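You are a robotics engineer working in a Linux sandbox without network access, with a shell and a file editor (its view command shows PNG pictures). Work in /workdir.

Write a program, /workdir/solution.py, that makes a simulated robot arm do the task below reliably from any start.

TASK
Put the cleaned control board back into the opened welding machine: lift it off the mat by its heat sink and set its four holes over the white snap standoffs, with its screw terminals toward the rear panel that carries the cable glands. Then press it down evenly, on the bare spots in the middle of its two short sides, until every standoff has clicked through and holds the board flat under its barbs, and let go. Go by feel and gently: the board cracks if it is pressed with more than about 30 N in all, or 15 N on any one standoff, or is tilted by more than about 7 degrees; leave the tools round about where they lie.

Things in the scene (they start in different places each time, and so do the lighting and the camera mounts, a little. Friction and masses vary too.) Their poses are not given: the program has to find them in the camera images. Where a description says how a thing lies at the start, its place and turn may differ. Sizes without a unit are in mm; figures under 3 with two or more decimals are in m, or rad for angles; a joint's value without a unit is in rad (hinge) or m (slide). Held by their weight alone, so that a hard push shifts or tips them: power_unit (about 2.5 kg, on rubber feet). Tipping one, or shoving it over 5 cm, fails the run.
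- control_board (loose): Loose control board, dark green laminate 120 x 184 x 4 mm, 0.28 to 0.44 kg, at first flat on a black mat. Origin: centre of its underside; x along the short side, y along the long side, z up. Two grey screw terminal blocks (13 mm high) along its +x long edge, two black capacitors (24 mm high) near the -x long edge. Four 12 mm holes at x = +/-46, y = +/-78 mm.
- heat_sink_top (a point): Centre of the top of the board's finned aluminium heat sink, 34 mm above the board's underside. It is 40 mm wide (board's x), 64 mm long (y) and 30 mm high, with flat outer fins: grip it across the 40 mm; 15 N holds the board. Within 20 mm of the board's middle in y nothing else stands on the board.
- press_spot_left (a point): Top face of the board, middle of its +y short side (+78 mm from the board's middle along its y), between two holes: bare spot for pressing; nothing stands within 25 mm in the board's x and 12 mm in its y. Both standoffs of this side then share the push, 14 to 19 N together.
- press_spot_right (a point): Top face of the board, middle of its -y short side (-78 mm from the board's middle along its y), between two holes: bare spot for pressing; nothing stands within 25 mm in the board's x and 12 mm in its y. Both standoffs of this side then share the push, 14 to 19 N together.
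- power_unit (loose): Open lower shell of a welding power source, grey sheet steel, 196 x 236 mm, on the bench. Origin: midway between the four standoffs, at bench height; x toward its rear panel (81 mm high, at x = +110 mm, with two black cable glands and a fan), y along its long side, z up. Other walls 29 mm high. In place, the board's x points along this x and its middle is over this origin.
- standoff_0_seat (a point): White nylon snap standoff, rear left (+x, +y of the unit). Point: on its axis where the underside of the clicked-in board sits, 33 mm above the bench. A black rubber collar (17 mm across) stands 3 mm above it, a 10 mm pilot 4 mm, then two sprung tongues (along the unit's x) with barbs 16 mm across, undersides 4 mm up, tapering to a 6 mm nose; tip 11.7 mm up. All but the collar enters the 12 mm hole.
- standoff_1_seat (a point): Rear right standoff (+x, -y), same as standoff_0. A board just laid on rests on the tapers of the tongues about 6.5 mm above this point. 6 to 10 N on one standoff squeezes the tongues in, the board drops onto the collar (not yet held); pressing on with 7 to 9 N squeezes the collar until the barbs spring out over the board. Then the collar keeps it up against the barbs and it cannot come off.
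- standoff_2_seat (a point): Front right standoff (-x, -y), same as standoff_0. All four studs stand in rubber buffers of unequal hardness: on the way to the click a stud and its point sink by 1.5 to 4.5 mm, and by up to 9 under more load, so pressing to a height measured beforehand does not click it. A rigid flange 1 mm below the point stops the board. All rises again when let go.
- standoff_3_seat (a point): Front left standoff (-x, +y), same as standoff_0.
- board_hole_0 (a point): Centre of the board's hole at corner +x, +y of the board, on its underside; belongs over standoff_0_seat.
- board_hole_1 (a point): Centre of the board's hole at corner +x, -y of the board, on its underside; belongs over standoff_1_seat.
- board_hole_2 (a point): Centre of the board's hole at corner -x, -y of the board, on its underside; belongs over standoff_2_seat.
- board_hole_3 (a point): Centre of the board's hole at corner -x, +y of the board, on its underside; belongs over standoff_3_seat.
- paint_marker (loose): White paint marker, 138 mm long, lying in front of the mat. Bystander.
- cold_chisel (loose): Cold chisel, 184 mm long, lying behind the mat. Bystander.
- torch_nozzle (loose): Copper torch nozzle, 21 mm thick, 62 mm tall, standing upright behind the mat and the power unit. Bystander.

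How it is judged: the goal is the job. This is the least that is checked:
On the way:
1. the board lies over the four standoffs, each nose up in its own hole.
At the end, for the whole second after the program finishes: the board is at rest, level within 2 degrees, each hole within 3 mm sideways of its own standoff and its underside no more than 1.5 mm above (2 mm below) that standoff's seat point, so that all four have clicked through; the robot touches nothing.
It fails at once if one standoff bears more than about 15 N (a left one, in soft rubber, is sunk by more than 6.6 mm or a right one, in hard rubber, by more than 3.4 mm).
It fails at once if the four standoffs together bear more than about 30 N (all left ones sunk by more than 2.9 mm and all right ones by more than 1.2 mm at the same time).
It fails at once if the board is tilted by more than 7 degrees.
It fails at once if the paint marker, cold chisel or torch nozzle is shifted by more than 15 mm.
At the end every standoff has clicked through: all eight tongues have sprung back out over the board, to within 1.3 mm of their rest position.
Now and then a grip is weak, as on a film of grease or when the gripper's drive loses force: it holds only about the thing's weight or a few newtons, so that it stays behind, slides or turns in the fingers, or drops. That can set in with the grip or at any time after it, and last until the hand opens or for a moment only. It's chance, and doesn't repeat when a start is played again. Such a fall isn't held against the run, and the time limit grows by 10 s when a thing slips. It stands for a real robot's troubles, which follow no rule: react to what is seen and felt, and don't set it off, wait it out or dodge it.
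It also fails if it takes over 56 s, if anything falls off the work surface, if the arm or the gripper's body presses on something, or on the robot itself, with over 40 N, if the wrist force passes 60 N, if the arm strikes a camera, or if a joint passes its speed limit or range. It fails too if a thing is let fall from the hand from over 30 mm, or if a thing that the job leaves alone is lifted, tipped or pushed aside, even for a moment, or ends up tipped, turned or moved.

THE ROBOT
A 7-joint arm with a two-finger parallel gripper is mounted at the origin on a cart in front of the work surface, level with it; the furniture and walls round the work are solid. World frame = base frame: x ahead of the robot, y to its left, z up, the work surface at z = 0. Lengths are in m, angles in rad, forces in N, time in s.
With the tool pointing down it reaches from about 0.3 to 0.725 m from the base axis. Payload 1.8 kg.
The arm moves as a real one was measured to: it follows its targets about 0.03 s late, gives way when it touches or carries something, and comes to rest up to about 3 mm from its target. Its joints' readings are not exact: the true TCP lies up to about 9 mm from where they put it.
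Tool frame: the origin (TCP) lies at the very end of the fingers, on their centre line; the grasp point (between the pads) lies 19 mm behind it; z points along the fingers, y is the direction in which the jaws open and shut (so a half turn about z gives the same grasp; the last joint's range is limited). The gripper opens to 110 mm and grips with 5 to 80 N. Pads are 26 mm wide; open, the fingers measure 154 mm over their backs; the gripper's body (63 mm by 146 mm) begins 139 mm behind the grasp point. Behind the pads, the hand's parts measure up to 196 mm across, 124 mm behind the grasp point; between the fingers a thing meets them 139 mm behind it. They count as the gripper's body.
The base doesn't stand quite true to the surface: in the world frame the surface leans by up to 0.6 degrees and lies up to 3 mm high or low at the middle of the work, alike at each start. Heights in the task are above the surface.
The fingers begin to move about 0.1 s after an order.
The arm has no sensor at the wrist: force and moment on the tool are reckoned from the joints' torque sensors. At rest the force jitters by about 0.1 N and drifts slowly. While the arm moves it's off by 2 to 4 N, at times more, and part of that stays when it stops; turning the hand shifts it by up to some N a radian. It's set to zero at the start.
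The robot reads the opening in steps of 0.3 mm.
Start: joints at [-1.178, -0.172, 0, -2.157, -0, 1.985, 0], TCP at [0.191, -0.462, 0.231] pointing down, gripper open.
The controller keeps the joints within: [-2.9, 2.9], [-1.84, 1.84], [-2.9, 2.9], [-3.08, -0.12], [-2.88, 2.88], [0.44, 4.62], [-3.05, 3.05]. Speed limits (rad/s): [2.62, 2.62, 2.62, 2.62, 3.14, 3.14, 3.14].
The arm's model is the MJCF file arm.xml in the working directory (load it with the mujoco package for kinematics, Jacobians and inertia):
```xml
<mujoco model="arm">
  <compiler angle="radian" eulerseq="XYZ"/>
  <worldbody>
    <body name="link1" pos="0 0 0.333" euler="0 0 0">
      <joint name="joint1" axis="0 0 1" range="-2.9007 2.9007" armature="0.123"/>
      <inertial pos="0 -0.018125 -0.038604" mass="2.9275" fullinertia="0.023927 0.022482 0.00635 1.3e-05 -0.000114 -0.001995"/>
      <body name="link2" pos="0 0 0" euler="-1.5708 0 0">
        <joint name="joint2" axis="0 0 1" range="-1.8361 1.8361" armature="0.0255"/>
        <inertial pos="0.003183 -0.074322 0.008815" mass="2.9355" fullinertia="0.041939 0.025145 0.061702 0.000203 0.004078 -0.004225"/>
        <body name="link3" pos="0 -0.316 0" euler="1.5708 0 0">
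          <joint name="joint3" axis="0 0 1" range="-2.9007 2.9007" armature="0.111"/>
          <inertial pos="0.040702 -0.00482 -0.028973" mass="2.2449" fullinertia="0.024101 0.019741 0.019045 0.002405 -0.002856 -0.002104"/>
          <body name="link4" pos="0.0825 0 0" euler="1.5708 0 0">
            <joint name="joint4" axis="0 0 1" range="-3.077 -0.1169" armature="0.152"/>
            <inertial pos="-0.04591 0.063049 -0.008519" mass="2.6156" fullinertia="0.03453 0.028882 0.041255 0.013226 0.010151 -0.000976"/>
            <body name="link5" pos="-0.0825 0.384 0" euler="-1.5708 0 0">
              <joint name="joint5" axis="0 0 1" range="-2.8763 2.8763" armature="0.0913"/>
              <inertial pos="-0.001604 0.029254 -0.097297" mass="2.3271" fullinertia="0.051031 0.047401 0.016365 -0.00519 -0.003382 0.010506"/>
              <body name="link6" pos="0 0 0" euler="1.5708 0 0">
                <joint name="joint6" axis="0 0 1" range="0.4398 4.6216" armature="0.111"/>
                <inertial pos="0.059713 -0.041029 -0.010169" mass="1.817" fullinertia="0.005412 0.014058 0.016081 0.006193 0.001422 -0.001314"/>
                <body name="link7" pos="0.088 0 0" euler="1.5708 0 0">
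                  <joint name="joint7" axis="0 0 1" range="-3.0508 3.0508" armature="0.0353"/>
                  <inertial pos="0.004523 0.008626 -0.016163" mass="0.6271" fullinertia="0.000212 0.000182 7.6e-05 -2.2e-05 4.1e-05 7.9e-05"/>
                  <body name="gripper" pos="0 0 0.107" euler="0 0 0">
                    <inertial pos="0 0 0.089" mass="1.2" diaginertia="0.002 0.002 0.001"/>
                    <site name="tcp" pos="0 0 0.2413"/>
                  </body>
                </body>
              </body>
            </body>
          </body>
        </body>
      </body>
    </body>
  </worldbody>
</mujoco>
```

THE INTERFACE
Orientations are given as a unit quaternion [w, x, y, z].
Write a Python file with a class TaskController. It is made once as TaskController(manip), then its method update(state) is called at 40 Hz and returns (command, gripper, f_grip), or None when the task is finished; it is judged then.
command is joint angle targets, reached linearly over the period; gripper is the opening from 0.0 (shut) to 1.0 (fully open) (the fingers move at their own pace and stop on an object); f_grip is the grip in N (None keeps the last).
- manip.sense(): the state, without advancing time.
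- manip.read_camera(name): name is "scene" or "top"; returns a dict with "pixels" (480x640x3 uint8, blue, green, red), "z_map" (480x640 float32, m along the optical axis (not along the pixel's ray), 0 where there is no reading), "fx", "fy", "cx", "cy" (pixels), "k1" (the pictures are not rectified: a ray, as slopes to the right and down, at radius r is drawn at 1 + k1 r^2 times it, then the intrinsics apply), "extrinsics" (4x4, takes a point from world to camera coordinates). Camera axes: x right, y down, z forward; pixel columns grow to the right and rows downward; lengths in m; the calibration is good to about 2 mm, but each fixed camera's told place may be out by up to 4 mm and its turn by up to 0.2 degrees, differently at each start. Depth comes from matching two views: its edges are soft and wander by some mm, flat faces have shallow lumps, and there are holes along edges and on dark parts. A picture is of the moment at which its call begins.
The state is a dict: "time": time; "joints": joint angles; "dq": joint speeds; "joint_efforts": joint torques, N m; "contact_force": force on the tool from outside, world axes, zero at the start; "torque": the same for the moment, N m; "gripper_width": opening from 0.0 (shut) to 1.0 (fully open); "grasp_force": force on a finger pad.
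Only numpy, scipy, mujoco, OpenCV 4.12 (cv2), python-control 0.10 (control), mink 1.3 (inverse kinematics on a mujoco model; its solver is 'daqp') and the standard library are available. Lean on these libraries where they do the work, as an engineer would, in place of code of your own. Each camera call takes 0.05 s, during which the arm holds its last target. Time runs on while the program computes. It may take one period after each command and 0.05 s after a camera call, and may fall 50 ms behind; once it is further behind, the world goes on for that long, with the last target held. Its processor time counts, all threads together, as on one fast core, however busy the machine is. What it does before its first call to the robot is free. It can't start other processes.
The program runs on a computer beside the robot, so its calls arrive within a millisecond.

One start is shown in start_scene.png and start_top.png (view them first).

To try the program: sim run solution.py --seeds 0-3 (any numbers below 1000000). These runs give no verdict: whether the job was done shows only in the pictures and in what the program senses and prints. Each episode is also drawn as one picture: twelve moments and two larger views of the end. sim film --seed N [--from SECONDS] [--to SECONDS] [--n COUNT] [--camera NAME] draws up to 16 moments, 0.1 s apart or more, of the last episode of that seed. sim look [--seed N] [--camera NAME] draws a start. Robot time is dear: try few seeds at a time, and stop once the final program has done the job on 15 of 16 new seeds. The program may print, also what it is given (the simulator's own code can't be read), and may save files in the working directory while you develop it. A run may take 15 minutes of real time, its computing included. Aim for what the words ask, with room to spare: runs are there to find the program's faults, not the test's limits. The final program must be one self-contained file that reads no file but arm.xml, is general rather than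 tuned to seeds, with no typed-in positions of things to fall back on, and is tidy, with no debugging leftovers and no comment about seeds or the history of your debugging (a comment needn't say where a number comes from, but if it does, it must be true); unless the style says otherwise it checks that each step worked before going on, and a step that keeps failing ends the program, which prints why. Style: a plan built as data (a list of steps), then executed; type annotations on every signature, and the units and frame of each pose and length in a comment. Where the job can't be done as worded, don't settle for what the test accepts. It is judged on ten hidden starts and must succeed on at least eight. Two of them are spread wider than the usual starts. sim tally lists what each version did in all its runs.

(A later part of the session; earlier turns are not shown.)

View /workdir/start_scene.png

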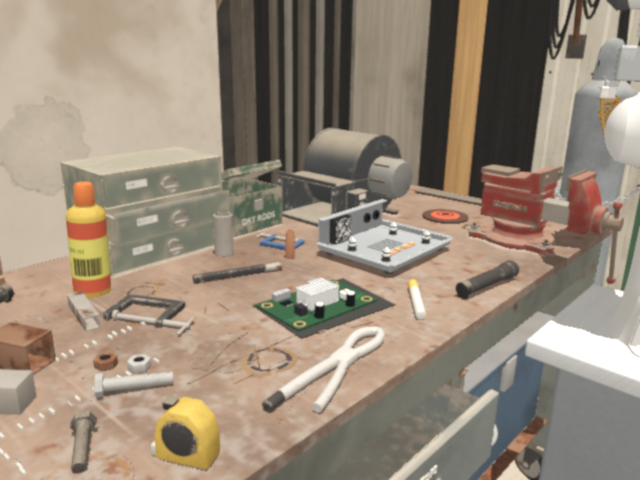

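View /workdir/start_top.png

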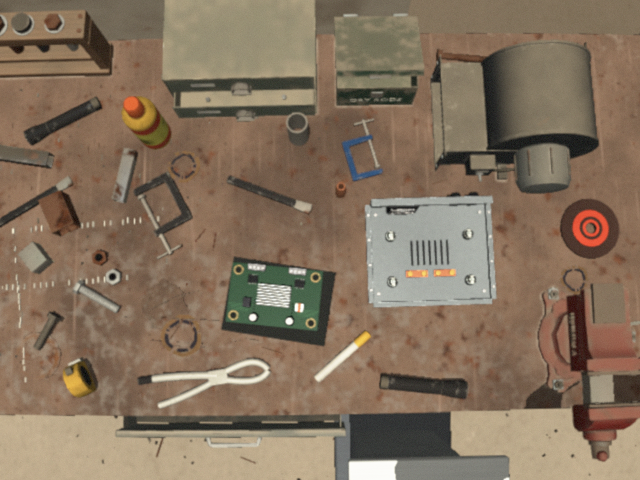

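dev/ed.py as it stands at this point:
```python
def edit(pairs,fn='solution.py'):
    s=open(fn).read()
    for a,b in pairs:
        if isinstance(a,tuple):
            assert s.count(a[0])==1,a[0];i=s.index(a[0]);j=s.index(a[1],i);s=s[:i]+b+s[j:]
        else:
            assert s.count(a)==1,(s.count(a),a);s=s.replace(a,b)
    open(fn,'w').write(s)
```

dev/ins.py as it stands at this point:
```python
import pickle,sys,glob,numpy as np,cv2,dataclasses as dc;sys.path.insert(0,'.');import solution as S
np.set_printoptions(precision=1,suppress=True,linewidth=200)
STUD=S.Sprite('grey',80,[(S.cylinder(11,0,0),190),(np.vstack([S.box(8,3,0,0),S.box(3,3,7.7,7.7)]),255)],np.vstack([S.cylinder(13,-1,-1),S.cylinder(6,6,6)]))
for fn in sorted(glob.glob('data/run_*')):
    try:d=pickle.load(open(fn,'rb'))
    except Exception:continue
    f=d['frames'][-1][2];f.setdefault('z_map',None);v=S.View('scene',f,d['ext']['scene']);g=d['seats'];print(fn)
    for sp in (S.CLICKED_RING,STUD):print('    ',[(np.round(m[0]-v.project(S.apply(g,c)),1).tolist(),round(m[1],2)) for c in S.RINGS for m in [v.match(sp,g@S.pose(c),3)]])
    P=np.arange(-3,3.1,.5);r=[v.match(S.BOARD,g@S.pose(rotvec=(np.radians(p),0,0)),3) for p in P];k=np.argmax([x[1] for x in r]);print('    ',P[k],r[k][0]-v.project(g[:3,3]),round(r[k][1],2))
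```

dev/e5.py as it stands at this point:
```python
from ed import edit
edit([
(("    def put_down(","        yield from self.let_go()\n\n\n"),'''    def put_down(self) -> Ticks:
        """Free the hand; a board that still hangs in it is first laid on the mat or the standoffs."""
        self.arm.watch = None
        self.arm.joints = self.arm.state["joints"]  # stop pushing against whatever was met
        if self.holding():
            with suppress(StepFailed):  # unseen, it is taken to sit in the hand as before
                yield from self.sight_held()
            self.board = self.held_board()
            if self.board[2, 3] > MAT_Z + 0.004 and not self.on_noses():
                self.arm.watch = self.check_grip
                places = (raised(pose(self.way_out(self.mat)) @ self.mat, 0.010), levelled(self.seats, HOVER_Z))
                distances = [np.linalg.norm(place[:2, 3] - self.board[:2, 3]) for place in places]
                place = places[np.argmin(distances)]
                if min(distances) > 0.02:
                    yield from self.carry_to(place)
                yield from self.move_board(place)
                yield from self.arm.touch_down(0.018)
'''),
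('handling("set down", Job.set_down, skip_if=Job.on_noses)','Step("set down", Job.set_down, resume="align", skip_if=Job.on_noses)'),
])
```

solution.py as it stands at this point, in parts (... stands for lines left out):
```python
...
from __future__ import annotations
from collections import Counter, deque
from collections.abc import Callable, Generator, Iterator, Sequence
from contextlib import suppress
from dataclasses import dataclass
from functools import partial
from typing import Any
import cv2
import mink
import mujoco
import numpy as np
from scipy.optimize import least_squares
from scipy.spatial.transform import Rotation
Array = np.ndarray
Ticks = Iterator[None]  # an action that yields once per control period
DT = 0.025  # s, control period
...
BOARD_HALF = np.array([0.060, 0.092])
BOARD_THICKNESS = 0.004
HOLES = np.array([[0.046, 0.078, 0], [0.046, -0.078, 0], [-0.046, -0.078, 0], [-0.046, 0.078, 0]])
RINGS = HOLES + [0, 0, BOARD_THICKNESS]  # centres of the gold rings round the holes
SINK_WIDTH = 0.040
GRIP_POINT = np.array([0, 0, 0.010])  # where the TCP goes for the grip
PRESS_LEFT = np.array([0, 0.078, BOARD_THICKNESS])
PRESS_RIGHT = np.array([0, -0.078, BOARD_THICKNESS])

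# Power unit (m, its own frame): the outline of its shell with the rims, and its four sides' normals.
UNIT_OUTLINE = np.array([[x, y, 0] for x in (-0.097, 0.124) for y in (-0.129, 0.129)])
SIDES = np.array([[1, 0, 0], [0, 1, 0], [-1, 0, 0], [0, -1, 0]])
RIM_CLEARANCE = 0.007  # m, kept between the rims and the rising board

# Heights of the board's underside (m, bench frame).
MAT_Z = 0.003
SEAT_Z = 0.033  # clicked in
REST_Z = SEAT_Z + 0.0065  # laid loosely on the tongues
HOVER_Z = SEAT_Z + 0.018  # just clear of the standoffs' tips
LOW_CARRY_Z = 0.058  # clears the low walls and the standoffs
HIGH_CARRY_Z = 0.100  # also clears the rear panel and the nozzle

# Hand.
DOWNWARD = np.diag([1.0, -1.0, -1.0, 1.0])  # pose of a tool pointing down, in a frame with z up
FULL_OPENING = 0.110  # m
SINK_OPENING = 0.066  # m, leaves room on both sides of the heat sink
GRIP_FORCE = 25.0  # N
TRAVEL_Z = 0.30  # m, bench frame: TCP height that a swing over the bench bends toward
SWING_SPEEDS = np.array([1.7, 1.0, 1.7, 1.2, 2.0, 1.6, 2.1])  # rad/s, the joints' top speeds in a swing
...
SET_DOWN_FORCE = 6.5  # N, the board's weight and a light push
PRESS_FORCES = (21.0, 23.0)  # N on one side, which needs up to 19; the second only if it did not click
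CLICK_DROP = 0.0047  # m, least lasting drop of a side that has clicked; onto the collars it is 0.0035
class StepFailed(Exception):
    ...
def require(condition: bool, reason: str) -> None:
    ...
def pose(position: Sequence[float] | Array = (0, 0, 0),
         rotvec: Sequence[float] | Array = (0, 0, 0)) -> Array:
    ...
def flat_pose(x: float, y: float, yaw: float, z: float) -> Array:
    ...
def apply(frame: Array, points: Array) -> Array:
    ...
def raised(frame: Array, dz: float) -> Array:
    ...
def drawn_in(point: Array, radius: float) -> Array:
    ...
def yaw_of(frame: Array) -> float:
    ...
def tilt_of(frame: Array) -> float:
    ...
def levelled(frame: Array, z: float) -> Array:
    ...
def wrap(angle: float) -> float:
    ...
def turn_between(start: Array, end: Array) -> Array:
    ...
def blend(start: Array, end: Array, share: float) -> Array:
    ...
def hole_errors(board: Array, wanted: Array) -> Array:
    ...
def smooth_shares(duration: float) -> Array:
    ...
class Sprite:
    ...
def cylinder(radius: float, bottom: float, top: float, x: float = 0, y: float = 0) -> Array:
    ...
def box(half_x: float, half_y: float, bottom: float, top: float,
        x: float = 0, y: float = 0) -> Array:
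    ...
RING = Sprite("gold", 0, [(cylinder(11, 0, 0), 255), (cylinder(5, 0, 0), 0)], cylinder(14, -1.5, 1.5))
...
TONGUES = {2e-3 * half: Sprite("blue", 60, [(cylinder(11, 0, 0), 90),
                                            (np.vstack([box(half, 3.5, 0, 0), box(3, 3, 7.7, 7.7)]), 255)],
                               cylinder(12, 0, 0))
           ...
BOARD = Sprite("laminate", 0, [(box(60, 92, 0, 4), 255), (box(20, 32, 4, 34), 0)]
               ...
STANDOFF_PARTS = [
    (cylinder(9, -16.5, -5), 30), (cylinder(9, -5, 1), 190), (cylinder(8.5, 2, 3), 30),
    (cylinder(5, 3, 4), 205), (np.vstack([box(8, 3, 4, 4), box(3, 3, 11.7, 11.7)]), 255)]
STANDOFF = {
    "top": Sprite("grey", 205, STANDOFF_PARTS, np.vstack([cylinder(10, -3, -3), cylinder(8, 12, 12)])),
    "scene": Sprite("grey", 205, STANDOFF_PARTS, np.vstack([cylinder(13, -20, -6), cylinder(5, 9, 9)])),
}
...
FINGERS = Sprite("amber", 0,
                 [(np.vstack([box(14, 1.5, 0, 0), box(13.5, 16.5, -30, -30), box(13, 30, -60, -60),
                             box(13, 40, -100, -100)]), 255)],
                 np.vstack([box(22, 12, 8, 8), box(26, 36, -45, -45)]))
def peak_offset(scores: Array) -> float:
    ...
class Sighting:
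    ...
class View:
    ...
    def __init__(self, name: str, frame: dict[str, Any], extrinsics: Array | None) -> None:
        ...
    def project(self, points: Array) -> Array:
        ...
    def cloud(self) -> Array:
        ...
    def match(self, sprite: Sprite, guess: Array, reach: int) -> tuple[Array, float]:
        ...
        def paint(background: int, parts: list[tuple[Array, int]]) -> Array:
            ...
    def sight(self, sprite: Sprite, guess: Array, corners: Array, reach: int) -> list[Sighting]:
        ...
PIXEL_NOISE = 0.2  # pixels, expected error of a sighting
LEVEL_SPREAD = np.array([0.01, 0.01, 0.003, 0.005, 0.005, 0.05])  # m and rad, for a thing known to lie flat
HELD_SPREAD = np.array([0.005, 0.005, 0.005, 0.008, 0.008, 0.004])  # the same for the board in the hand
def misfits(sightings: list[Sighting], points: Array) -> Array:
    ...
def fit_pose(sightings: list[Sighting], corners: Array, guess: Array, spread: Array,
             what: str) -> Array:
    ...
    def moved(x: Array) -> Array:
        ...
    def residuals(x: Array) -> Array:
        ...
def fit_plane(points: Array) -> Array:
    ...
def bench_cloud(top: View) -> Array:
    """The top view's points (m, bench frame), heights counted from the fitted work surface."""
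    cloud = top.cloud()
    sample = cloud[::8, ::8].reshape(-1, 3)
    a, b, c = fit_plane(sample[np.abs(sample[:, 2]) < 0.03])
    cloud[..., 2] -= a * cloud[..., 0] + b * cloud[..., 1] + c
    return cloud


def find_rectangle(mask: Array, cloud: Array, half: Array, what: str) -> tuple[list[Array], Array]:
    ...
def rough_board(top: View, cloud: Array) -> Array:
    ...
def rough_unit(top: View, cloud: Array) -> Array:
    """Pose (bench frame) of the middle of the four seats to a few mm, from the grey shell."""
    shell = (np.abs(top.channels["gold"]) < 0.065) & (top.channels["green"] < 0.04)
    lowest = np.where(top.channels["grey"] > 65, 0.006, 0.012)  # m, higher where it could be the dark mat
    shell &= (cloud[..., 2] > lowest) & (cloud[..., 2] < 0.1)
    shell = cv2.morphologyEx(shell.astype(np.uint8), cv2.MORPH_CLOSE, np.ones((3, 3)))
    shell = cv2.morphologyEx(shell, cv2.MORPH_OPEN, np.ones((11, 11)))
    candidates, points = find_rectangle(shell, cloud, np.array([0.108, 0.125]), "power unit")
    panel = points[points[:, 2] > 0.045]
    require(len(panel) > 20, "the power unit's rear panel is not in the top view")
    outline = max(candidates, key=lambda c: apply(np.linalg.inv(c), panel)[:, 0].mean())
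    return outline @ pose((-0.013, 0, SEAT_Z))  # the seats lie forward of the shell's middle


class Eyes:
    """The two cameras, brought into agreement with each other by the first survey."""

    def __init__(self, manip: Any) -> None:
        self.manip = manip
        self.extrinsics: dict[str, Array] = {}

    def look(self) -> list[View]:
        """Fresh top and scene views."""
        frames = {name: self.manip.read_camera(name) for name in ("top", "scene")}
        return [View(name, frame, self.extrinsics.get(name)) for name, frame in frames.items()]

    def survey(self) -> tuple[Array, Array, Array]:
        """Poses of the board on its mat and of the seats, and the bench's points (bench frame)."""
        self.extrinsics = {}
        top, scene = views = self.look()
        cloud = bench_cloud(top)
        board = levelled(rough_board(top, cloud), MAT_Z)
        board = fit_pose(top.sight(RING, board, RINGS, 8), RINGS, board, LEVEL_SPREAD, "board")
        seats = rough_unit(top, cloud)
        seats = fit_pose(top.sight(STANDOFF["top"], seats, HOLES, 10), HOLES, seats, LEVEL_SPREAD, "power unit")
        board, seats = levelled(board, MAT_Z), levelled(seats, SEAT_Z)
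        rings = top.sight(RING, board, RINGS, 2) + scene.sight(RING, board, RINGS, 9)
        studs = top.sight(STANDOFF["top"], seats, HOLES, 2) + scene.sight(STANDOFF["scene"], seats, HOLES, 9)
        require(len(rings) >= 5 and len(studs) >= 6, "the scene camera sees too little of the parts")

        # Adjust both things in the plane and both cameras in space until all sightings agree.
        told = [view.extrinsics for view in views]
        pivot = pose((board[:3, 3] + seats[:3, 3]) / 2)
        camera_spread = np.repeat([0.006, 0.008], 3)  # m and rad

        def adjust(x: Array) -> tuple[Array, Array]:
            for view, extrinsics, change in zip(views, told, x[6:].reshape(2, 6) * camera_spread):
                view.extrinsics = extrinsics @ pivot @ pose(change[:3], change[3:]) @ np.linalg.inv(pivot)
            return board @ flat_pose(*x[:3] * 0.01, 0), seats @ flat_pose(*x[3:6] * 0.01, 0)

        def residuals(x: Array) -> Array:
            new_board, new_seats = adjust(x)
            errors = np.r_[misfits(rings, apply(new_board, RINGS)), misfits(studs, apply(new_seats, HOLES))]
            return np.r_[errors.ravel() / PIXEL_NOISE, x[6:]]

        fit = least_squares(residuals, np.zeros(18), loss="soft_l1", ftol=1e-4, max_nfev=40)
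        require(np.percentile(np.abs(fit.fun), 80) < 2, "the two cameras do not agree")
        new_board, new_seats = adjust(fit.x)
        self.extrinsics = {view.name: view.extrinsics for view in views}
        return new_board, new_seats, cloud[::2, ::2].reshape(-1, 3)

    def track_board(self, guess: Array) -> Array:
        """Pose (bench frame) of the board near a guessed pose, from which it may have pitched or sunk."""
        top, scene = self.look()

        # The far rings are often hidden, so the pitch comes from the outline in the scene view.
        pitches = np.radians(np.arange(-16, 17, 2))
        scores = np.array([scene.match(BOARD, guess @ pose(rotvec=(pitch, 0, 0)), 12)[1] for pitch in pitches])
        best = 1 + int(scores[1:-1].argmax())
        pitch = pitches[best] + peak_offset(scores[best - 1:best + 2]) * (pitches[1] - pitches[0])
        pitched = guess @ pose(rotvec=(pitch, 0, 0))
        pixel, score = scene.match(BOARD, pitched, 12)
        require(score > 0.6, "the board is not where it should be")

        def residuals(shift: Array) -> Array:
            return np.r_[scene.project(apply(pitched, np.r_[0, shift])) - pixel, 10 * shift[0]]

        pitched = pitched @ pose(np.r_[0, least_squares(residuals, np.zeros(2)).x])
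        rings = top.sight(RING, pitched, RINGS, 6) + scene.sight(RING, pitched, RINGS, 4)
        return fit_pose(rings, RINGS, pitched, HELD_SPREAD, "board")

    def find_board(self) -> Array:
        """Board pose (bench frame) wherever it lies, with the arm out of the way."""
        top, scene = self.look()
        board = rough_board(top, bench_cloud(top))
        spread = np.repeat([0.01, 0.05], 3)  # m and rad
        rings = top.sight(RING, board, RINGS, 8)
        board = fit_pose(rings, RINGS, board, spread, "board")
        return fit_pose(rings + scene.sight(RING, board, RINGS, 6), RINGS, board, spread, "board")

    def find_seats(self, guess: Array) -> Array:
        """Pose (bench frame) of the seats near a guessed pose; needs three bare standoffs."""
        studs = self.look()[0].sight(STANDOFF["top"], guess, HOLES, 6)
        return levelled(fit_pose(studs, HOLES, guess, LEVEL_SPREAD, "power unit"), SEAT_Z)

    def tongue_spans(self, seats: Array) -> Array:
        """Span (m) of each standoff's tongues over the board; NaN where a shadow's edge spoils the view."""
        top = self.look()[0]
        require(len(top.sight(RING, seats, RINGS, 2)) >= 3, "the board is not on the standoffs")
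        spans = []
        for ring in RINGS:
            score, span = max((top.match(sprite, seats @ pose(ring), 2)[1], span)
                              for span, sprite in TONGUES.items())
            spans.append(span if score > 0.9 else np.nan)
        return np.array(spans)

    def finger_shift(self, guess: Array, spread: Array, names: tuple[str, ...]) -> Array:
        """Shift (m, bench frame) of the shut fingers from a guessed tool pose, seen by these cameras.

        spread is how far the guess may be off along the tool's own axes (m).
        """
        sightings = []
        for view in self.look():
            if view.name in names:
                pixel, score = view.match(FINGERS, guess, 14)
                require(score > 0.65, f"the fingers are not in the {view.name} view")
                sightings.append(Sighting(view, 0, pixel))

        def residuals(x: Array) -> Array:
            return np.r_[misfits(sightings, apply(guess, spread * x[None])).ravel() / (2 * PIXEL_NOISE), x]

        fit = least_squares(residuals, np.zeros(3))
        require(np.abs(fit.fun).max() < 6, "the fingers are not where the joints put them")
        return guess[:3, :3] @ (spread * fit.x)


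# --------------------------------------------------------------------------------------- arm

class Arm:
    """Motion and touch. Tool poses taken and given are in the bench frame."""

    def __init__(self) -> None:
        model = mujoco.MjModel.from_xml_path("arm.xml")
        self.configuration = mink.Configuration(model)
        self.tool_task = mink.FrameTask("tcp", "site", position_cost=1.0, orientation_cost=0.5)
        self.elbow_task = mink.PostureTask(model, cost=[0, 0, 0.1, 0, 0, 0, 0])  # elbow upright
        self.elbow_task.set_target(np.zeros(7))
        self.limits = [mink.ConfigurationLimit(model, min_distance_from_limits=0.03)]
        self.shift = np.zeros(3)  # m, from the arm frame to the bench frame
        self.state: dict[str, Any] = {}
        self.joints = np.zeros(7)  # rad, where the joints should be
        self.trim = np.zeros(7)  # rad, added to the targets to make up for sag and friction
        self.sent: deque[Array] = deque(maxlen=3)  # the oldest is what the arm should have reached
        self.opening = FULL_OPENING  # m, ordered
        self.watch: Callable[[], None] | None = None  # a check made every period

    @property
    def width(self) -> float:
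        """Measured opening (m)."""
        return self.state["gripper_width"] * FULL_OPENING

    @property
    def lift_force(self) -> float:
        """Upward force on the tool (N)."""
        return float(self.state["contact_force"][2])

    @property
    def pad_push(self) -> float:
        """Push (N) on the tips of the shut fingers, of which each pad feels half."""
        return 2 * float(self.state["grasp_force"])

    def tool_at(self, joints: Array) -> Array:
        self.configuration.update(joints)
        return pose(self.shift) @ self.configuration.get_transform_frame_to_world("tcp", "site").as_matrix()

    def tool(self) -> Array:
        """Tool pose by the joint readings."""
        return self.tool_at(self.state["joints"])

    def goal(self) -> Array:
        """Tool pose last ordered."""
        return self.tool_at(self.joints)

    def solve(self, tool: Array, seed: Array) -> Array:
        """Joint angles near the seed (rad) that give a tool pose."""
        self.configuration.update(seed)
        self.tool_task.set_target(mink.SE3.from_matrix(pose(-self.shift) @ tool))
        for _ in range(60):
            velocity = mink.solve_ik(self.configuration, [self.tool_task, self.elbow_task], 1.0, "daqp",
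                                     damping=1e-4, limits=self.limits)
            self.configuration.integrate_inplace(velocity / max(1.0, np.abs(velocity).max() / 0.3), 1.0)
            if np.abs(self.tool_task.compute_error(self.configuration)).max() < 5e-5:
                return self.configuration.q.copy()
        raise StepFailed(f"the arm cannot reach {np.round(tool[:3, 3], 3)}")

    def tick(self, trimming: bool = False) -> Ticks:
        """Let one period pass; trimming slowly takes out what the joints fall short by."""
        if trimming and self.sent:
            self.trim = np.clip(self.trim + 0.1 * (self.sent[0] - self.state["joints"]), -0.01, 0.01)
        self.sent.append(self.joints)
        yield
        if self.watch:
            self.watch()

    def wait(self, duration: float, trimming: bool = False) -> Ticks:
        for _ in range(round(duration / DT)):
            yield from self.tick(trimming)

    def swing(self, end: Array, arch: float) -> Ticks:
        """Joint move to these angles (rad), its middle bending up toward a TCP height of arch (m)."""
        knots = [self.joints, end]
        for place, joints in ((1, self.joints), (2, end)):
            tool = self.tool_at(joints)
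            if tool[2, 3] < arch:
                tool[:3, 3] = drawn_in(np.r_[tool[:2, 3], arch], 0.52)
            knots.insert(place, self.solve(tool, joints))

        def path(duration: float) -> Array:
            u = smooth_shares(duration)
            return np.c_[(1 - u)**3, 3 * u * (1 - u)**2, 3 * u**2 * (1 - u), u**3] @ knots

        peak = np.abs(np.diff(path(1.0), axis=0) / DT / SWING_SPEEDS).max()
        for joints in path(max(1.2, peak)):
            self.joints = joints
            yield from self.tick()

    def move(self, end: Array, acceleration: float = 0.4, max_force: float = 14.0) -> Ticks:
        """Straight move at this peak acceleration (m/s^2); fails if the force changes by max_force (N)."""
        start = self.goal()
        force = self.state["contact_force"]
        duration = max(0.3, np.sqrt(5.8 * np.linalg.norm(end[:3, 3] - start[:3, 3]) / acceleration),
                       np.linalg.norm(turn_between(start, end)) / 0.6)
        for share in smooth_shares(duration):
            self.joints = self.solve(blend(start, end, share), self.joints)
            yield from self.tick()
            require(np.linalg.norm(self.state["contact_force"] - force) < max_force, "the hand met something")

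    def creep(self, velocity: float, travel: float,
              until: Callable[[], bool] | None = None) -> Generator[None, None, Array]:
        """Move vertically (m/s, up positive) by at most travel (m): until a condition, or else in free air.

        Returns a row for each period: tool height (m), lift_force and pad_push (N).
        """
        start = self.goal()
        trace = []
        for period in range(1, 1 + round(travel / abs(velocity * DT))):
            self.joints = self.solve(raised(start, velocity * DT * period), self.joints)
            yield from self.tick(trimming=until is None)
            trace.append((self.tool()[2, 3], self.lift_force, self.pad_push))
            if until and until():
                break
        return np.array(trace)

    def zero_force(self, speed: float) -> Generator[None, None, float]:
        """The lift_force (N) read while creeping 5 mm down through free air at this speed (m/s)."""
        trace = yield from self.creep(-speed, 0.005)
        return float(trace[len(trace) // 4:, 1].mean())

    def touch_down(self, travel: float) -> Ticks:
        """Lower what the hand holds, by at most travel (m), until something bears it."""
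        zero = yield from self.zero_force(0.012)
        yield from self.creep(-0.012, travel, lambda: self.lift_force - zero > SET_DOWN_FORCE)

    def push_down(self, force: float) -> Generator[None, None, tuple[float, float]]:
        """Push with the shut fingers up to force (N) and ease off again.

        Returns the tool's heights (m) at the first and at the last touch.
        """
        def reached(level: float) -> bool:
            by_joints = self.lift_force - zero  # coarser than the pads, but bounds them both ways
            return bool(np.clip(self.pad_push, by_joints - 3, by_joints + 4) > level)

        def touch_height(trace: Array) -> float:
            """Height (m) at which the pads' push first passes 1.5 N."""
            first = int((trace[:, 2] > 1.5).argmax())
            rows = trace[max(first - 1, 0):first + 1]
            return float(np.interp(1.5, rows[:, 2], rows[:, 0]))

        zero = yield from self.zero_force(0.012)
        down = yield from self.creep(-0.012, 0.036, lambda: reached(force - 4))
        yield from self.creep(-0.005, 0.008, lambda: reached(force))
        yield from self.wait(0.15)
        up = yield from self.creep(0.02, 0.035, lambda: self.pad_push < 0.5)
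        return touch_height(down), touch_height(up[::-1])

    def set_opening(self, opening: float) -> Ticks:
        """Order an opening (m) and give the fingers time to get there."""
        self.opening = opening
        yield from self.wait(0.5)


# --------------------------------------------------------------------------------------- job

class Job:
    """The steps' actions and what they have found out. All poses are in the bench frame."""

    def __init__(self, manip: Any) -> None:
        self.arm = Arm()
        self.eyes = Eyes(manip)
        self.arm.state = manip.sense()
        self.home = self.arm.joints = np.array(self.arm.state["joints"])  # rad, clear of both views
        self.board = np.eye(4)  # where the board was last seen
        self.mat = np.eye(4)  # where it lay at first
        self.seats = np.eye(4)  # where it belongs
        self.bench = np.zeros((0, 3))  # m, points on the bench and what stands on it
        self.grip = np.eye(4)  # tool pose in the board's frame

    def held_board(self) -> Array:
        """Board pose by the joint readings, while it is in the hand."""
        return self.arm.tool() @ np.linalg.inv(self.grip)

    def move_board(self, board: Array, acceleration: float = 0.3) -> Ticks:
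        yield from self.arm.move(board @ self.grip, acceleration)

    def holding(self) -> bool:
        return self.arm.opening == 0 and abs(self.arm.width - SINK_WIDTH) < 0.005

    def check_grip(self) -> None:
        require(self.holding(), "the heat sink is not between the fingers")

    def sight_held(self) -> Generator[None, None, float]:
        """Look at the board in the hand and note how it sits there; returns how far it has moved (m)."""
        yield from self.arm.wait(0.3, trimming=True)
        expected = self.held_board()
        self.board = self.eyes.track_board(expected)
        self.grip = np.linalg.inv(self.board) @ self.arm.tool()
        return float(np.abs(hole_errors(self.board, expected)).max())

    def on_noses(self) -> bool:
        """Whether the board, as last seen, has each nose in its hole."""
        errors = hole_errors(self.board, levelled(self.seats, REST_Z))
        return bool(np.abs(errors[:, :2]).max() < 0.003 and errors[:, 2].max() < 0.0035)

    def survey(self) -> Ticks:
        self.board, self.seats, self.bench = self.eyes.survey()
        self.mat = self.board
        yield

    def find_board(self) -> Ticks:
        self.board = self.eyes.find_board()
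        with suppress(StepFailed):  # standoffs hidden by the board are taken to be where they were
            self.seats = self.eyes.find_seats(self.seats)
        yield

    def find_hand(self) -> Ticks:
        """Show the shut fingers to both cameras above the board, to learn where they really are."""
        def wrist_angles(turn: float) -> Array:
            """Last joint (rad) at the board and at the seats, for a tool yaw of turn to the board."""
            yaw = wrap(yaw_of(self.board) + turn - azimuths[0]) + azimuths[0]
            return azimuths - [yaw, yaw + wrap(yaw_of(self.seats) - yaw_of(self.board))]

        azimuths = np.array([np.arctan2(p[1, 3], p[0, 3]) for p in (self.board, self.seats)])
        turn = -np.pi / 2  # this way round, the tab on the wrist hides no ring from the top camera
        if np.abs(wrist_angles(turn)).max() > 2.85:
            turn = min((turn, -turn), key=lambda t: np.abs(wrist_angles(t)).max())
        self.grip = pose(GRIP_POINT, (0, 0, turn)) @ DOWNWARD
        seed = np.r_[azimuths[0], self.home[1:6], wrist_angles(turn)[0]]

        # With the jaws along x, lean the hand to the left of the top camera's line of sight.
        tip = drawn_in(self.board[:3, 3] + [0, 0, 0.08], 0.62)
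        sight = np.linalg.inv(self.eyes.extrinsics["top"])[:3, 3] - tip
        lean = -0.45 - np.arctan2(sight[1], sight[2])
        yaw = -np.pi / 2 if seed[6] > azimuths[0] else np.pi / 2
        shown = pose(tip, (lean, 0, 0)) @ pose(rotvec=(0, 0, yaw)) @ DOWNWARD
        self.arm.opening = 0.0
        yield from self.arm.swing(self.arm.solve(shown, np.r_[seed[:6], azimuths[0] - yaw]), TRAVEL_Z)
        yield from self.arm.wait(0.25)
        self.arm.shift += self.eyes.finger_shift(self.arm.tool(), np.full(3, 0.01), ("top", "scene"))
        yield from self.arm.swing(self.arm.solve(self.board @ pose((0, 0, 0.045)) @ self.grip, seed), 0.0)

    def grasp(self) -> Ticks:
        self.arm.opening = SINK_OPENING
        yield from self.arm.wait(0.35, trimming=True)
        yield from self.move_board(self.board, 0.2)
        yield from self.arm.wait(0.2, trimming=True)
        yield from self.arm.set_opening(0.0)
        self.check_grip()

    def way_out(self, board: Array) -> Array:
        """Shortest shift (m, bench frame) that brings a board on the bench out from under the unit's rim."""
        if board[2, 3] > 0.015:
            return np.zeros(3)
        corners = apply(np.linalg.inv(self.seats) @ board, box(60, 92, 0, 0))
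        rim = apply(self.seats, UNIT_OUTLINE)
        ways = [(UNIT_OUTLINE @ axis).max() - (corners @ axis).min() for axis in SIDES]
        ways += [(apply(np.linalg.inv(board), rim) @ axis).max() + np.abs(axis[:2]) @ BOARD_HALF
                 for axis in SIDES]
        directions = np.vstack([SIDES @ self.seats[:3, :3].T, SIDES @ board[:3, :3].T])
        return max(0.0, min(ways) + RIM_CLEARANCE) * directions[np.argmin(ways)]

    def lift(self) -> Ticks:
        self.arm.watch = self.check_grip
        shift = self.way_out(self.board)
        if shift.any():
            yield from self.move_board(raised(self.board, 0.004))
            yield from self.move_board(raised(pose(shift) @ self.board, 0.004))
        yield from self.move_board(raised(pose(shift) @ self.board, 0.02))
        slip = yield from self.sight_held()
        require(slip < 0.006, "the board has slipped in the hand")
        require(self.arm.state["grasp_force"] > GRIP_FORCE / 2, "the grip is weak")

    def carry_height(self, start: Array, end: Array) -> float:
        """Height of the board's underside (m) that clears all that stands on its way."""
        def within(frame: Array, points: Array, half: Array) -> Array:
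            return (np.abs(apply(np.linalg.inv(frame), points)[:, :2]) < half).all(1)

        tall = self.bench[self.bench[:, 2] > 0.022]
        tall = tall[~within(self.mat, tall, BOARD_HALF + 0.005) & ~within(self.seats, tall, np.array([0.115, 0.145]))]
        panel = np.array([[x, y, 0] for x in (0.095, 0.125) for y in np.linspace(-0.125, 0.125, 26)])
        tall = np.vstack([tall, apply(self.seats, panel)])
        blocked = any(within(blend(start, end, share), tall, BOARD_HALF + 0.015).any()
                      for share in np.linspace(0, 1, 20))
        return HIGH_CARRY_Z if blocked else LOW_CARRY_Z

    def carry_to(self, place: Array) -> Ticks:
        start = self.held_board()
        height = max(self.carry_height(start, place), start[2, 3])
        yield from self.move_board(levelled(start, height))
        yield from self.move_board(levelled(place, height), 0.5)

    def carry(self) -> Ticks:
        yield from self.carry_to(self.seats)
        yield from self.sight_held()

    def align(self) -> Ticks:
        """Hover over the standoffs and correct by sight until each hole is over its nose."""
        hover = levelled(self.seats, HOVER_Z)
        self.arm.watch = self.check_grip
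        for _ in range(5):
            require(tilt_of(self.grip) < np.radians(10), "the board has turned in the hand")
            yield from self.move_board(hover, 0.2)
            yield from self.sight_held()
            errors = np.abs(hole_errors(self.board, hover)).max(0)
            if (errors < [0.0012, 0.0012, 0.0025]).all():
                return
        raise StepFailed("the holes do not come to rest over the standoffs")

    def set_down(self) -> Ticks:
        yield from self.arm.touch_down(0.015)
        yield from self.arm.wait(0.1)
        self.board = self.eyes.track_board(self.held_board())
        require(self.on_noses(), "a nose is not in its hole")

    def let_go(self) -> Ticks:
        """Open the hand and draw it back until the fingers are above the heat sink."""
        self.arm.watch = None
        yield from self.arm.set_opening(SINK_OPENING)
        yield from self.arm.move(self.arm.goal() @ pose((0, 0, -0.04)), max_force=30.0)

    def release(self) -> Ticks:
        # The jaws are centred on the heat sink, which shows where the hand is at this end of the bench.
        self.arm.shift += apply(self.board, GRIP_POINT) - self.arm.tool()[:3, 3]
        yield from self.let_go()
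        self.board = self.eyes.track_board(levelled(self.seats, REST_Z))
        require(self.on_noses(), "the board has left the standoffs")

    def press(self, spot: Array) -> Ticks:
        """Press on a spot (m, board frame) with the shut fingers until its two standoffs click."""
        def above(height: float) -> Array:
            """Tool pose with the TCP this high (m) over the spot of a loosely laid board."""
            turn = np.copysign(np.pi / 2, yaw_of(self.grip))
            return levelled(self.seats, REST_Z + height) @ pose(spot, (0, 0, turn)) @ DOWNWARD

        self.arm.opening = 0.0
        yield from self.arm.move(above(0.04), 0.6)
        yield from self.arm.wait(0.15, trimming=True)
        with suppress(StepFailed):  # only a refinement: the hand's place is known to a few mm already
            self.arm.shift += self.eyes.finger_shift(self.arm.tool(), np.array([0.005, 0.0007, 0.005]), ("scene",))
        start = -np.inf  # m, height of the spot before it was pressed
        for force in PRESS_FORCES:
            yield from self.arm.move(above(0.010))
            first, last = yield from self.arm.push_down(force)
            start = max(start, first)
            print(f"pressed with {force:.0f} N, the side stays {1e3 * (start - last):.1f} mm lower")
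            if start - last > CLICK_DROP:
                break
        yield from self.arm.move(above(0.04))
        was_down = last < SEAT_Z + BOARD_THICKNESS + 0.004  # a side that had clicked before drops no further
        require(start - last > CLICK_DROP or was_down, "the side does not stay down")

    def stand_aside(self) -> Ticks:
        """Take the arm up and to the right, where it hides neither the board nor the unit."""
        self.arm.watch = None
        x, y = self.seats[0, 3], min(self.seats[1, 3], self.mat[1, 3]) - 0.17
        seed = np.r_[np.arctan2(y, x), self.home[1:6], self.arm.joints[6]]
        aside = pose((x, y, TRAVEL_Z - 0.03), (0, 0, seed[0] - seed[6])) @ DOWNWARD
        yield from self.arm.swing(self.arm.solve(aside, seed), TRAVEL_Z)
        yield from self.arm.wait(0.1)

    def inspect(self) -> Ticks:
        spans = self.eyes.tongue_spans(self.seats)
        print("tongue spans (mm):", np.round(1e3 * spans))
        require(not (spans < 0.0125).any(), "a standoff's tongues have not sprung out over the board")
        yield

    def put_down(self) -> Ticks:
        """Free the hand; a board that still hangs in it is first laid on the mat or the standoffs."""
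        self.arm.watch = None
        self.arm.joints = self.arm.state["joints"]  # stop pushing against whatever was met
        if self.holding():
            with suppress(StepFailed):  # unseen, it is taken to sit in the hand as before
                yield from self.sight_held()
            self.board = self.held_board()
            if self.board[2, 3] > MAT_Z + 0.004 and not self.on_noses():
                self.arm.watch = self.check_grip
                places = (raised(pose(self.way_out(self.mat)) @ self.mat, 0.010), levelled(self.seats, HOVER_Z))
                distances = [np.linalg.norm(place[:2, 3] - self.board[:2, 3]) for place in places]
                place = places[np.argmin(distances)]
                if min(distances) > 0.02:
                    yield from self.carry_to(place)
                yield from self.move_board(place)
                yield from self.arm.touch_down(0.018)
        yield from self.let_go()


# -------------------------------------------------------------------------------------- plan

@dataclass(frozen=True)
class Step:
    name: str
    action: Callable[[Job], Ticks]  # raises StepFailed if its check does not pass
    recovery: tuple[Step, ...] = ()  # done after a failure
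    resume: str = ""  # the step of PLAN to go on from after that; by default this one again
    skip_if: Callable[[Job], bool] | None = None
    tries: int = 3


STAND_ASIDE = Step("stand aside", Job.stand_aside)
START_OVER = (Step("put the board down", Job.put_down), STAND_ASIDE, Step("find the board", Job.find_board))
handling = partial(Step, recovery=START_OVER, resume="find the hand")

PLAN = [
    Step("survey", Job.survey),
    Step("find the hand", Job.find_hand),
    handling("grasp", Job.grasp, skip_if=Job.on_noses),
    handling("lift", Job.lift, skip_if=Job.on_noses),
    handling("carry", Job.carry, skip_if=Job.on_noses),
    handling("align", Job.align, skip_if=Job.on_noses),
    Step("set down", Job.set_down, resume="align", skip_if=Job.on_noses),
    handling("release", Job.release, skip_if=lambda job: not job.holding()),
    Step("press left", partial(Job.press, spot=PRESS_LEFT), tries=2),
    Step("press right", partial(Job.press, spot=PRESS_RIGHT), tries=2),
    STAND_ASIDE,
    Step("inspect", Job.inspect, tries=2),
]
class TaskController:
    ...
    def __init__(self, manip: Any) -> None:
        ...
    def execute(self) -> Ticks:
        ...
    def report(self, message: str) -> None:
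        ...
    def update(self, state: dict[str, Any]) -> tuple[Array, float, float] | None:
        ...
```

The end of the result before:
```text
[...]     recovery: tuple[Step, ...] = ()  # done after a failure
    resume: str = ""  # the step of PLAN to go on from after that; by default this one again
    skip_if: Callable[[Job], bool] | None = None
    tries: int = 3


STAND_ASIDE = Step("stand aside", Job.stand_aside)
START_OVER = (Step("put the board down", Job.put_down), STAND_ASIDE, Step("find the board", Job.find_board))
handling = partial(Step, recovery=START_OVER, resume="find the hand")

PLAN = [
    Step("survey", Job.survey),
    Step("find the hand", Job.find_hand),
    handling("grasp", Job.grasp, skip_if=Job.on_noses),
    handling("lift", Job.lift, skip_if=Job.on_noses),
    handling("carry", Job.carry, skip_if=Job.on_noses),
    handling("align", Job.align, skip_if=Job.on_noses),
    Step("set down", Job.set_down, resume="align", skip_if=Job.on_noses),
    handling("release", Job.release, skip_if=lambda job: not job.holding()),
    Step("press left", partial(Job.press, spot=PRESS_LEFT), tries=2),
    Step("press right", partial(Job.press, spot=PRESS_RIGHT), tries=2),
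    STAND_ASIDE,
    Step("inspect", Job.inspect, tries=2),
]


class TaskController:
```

```bash
cd /workdir; python - <<'E'
import pickle,glob,numpy as np
for fn in sorted(glob.glob('data/run_*')):
    L=pickle.load(open(fn,'rb'))['log'];h=np.where((L[:,14]>20)&(L[:,13]>.03))[0]
    if len(h)==0:continue
    i=h[0]+7;F=L[:,7:10]
    print(fn,'lift %.1f'%np.linalg.norm(F[i:i+40]-F[i],axis=1).max(),'worst 2.5s window %.1f'%max(np.linalg.norm(F[k:k+100]-F[k],axis=1).max() for k in range(i+30,i+70)))
E
cat > dev/e8.py <<'E'
from ed import edit
edit([
('Step("set down", Job.set_down, resume="align", skip_if=Job.on_noses)','handling("set down", Job.set_down, skip_if=Job.on_noses)'),
('''        with suppress(StepFailed):  # standoffs hidden by the board are taken to be where they were
            self.seats = self.eyes.find_seats(self.seats)
''','''        if np.linalg.norm(self.board[:2, 3] - self.seats[:2, 3]) > 0.1:  # m, else it covers the standoffs
            with suppress(StepFailed):  # unseen, they are taken to be where they were
                self.seats = self.eyes.find_seats(self.seats)
'''),
("# rad, clear of both views","# rad, also seeds the IK"),
("max_force: float = 14.0","max_force: float = 18.0"),
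("HIGH_CARRY_Z = 0.100  # also clears the rear panel and the nozzle\n","HIGH_CARRY_Z = 0.100  # also clears the rear panel and the nozzle\n"),
("# Touch.\n","# Touch.\nCREEP_SPEED = 0.012  # m/s, toward a touch\n"),
('''    def zero_force(self, speed: float) -> Generator[None, None, float]:
        """The lift_force (N) read while creeping 5 mm down through free air at this speed (m/s)."""
        trace = yield from self.creep(-speed, 0.005)''','''    def zero_force(self) -> Generator[None, None, float]:
        """The lift_force (N) read while creeping 5 mm down through free air."""
        trace = yield from self.creep(-CREEP_SPEED, 0.005)'''),
('''zero_force(0.012)
        yield from self.creep(-0.012, travel''','''zero_force()
        yield from self.creep(-CREEP_SPEED, travel'''),
('''zero_force(0.012)
        down = yield from self.creep(-0.012, 0.036, lambda: reached(force - 4))
        yield from self.creep(-0.005, 0.008, lambda: reached(force))
''','''zero_force()
        down = yield from self.creep(-CREEP_SPEED, 0.036, lambda: reached(force - 4))  # m, with the arm's give
        yield from self.creep(-0.005, 0.008, lambda: reached(force))  # m/s and m, the last few N slowly
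'''),
("lambda: self.pad_push < 0.5)\n","lambda: self.pad_push < 0.5)  # m/s, m and N\n"),
("arch], 0.52)\n","arch], 0.52)  # m, easily reached up there\n"),
("[0, 0, 0.08], 0.62)\n","[0, 0, 0.08], 0.62)  # m, above the board, within reach\n"),
("np.arctan2(sight[1], sight[2])\n","np.arctan2(sight[1], sight[2])  # rad about the bench's x\n"),
('''        yield from self.arm.swing(self.arm.solve(self.board @ pose((0, 0, 0.045)) @ self.grip, seed), 0.0)
''','''        ready = self.board @ pose((0, 0, 0.045)) @ self.grip  # m up the board's z, above the heat sink
        yield from self.arm.swing(self.arm.solve(ready, seed), 0.0)
'''),
("        if board[2, 3] > 0.015:\n","        if board[2, 3] > 0.015:  # m, it lies on the unit\n"),
('''    def lift(self) -> Ticks:
''','''    def lift(self) -> Ticks:
        """Raise the board 20 mm, if need be after sliding it out at 4 mm, and see that it has come along."""
'''),
('''slip < 0.006, "the board has slipped in the hand")''','''slip < 0.006, "the board has slipped in the hand")  # m'''),
(("        tall = self.bench[self.bench","        return HIGH_CARRY_Z"),'''        tall = self.bench[self.bench[:, 2] > 0.022]  # m; thin things look lower than they are
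        tall = tall[~within(self.mat, tall, BOARD_HALF + 0.005) & ~within(self.seats, tall, UNIT_HALF)]
        tall = np.vstack([tall, apply(self.seats, REAR_PANEL)])
        blocked = any(within(blend(start, end, share), tall, BOARD_HALF + CARRY_CLEARANCE).any()
                      for share in np.linspace(0, 1, 20))
'''),
("RIM_CLEARANCE = 0.007  # m, kept between the rims and the rising board\n",
 """UNIT_HALF = np.array([0.115, 0.145])  # half sizes that take in its low walls as the depth picture blurs them
REAR_PANEL = np.array([[x, y, 0] for x in (0.095, 0.125) for y in np.linspace(-0.125, 0.125, 26)])  # with fan
RIM_CLEARANCE = 0.007  # m, kept between the rims and the rising board
CARRY_CLEARANCE = 0.015  # m, kept sideways between the carried board and anything tall
"""),
("if (errors < [0.0012, 0.0012, 0.0025]).all():","if (errors < [0.0012, 0.0012, 0.0025]).all():  # m, along the bench's x, y and z"),
("and errors[:, 2].max() < 0.0035)","and errors[:, 2].max() < 0.0035)  # m"),
("yield from self.arm.touch_down(0.015)","yield from self.arm.touch_down(0.015)  # m"),
("yield from self.arm.touch_down(0.018)","yield from self.arm.touch_down(0.018)  # m"),
("draw it back until the fingers are above the heat sink.","draw it back 40 mm along the fingers, clear of the heat sink."),
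("            self.arm.shift += self.eyes.finger_shift(self.arm.tool(), np.array([0.005, 0.0007, 0.005]), (\"scene\",))\n",
 "            spread = np.array([0.005, 0.0007, 0.005])  # m, tool frame; best known along the jaws\n            self.arm.shift += self.eyes.finger_shift(self.arm.tool(), spread, (\"scene\",))\n"),
("+ 0.004  # a side that","+ 0.004  # m; a side that"),
("self.mat[1, 3]) - 0.17\n","self.mat[1, 3]) - 0.17  # m\n"),
('''    def inspect(self) -> Ticks:
''','''    def inspect(self) -> Ticks:
        """See from above that no pair of tongues is still squeezed into its 12 mm hole."""
'''),
("and not self.on_noses():\n","and not self.on_noses():  # m, off the mat\n"),
('''                places = (raised(pose(self.way_out(self.mat)) @ self.mat, 0.010), levelled(self.seats, HOVER_Z))
''','''                over_mat = raised(pose(self.way_out(self.mat)) @ self.mat, 0.010)  # m
                places = (over_mat, levelled(self.seats, HOVER_Z))
'''),
("if min(distances) > 0.02:","if min(distances) > 0.02:  # m"),
("    def wait(self, duration: float, trimming: bool = False) -> Ticks:\n","    def wait(self, duration: float, trimming: bool = False) -> Ticks:\n        \"\"\"Hold still for duration (s).\"\"\"\n"),
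("np.full(3, 0.01), (\"top\", \"scene\"))\n","np.full(3, 0.01), (\"top\", \"scene\"))  # m\n"),
("sample[np.abs(sample[:, 2]) < 0.03])","sample[np.abs(sample[:, 2]) < 0.03])  # m"),
("np.array([0.108, 0.125]), \"power unit\")","np.array([0.108, 0.125]), \"power unit\")  # m"),
("points[points[:, 2] > 0.045]","points[points[:, 2] > 0.045]  # m"),
("  # the seats lie forward of the shell's middle","  # m; the seats lie forward of the shell's middle"),
])
E
python dev/e8.py; python -m pyflakes solution.py 2>&1 | head; awk 'length>115' solution.py; python dev/kin.py | tail -1
```

```text
data/run_472_335.pkl lift 9.1 worst 2.5s window 7.5
data/run_475_357.pkl lift 8.8 worst 2.5s window 7.5
data/run_480_313.pkl lift 9.3 worst 2.5s window 7.4
data/run_481_265.pkl lift 11.5 worst 2.5s window 6.5
data/run_483_260.pkl lift 9.0 worst 2.5s window 6.9
data/run_505_352.pkl lift 9.3 worst 2.5s window 7.5
data/run_523_369.pkl lift 8.3 worst 2.5s window 6.1
data/run_526_352.pkl lift 10.3 worst 2.5s window 8.6
data/run_527_329.pkl lift 9.5 worst 2.5s window 6.9
data/run_531_399.pkl lift 6.4 worst 2.5s window 6.1
data/run_543_401.pkl lift 10.0 worst 2.5s window 8.4
0.6708130083941634 27.349999999999515 31.82499999999926
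```

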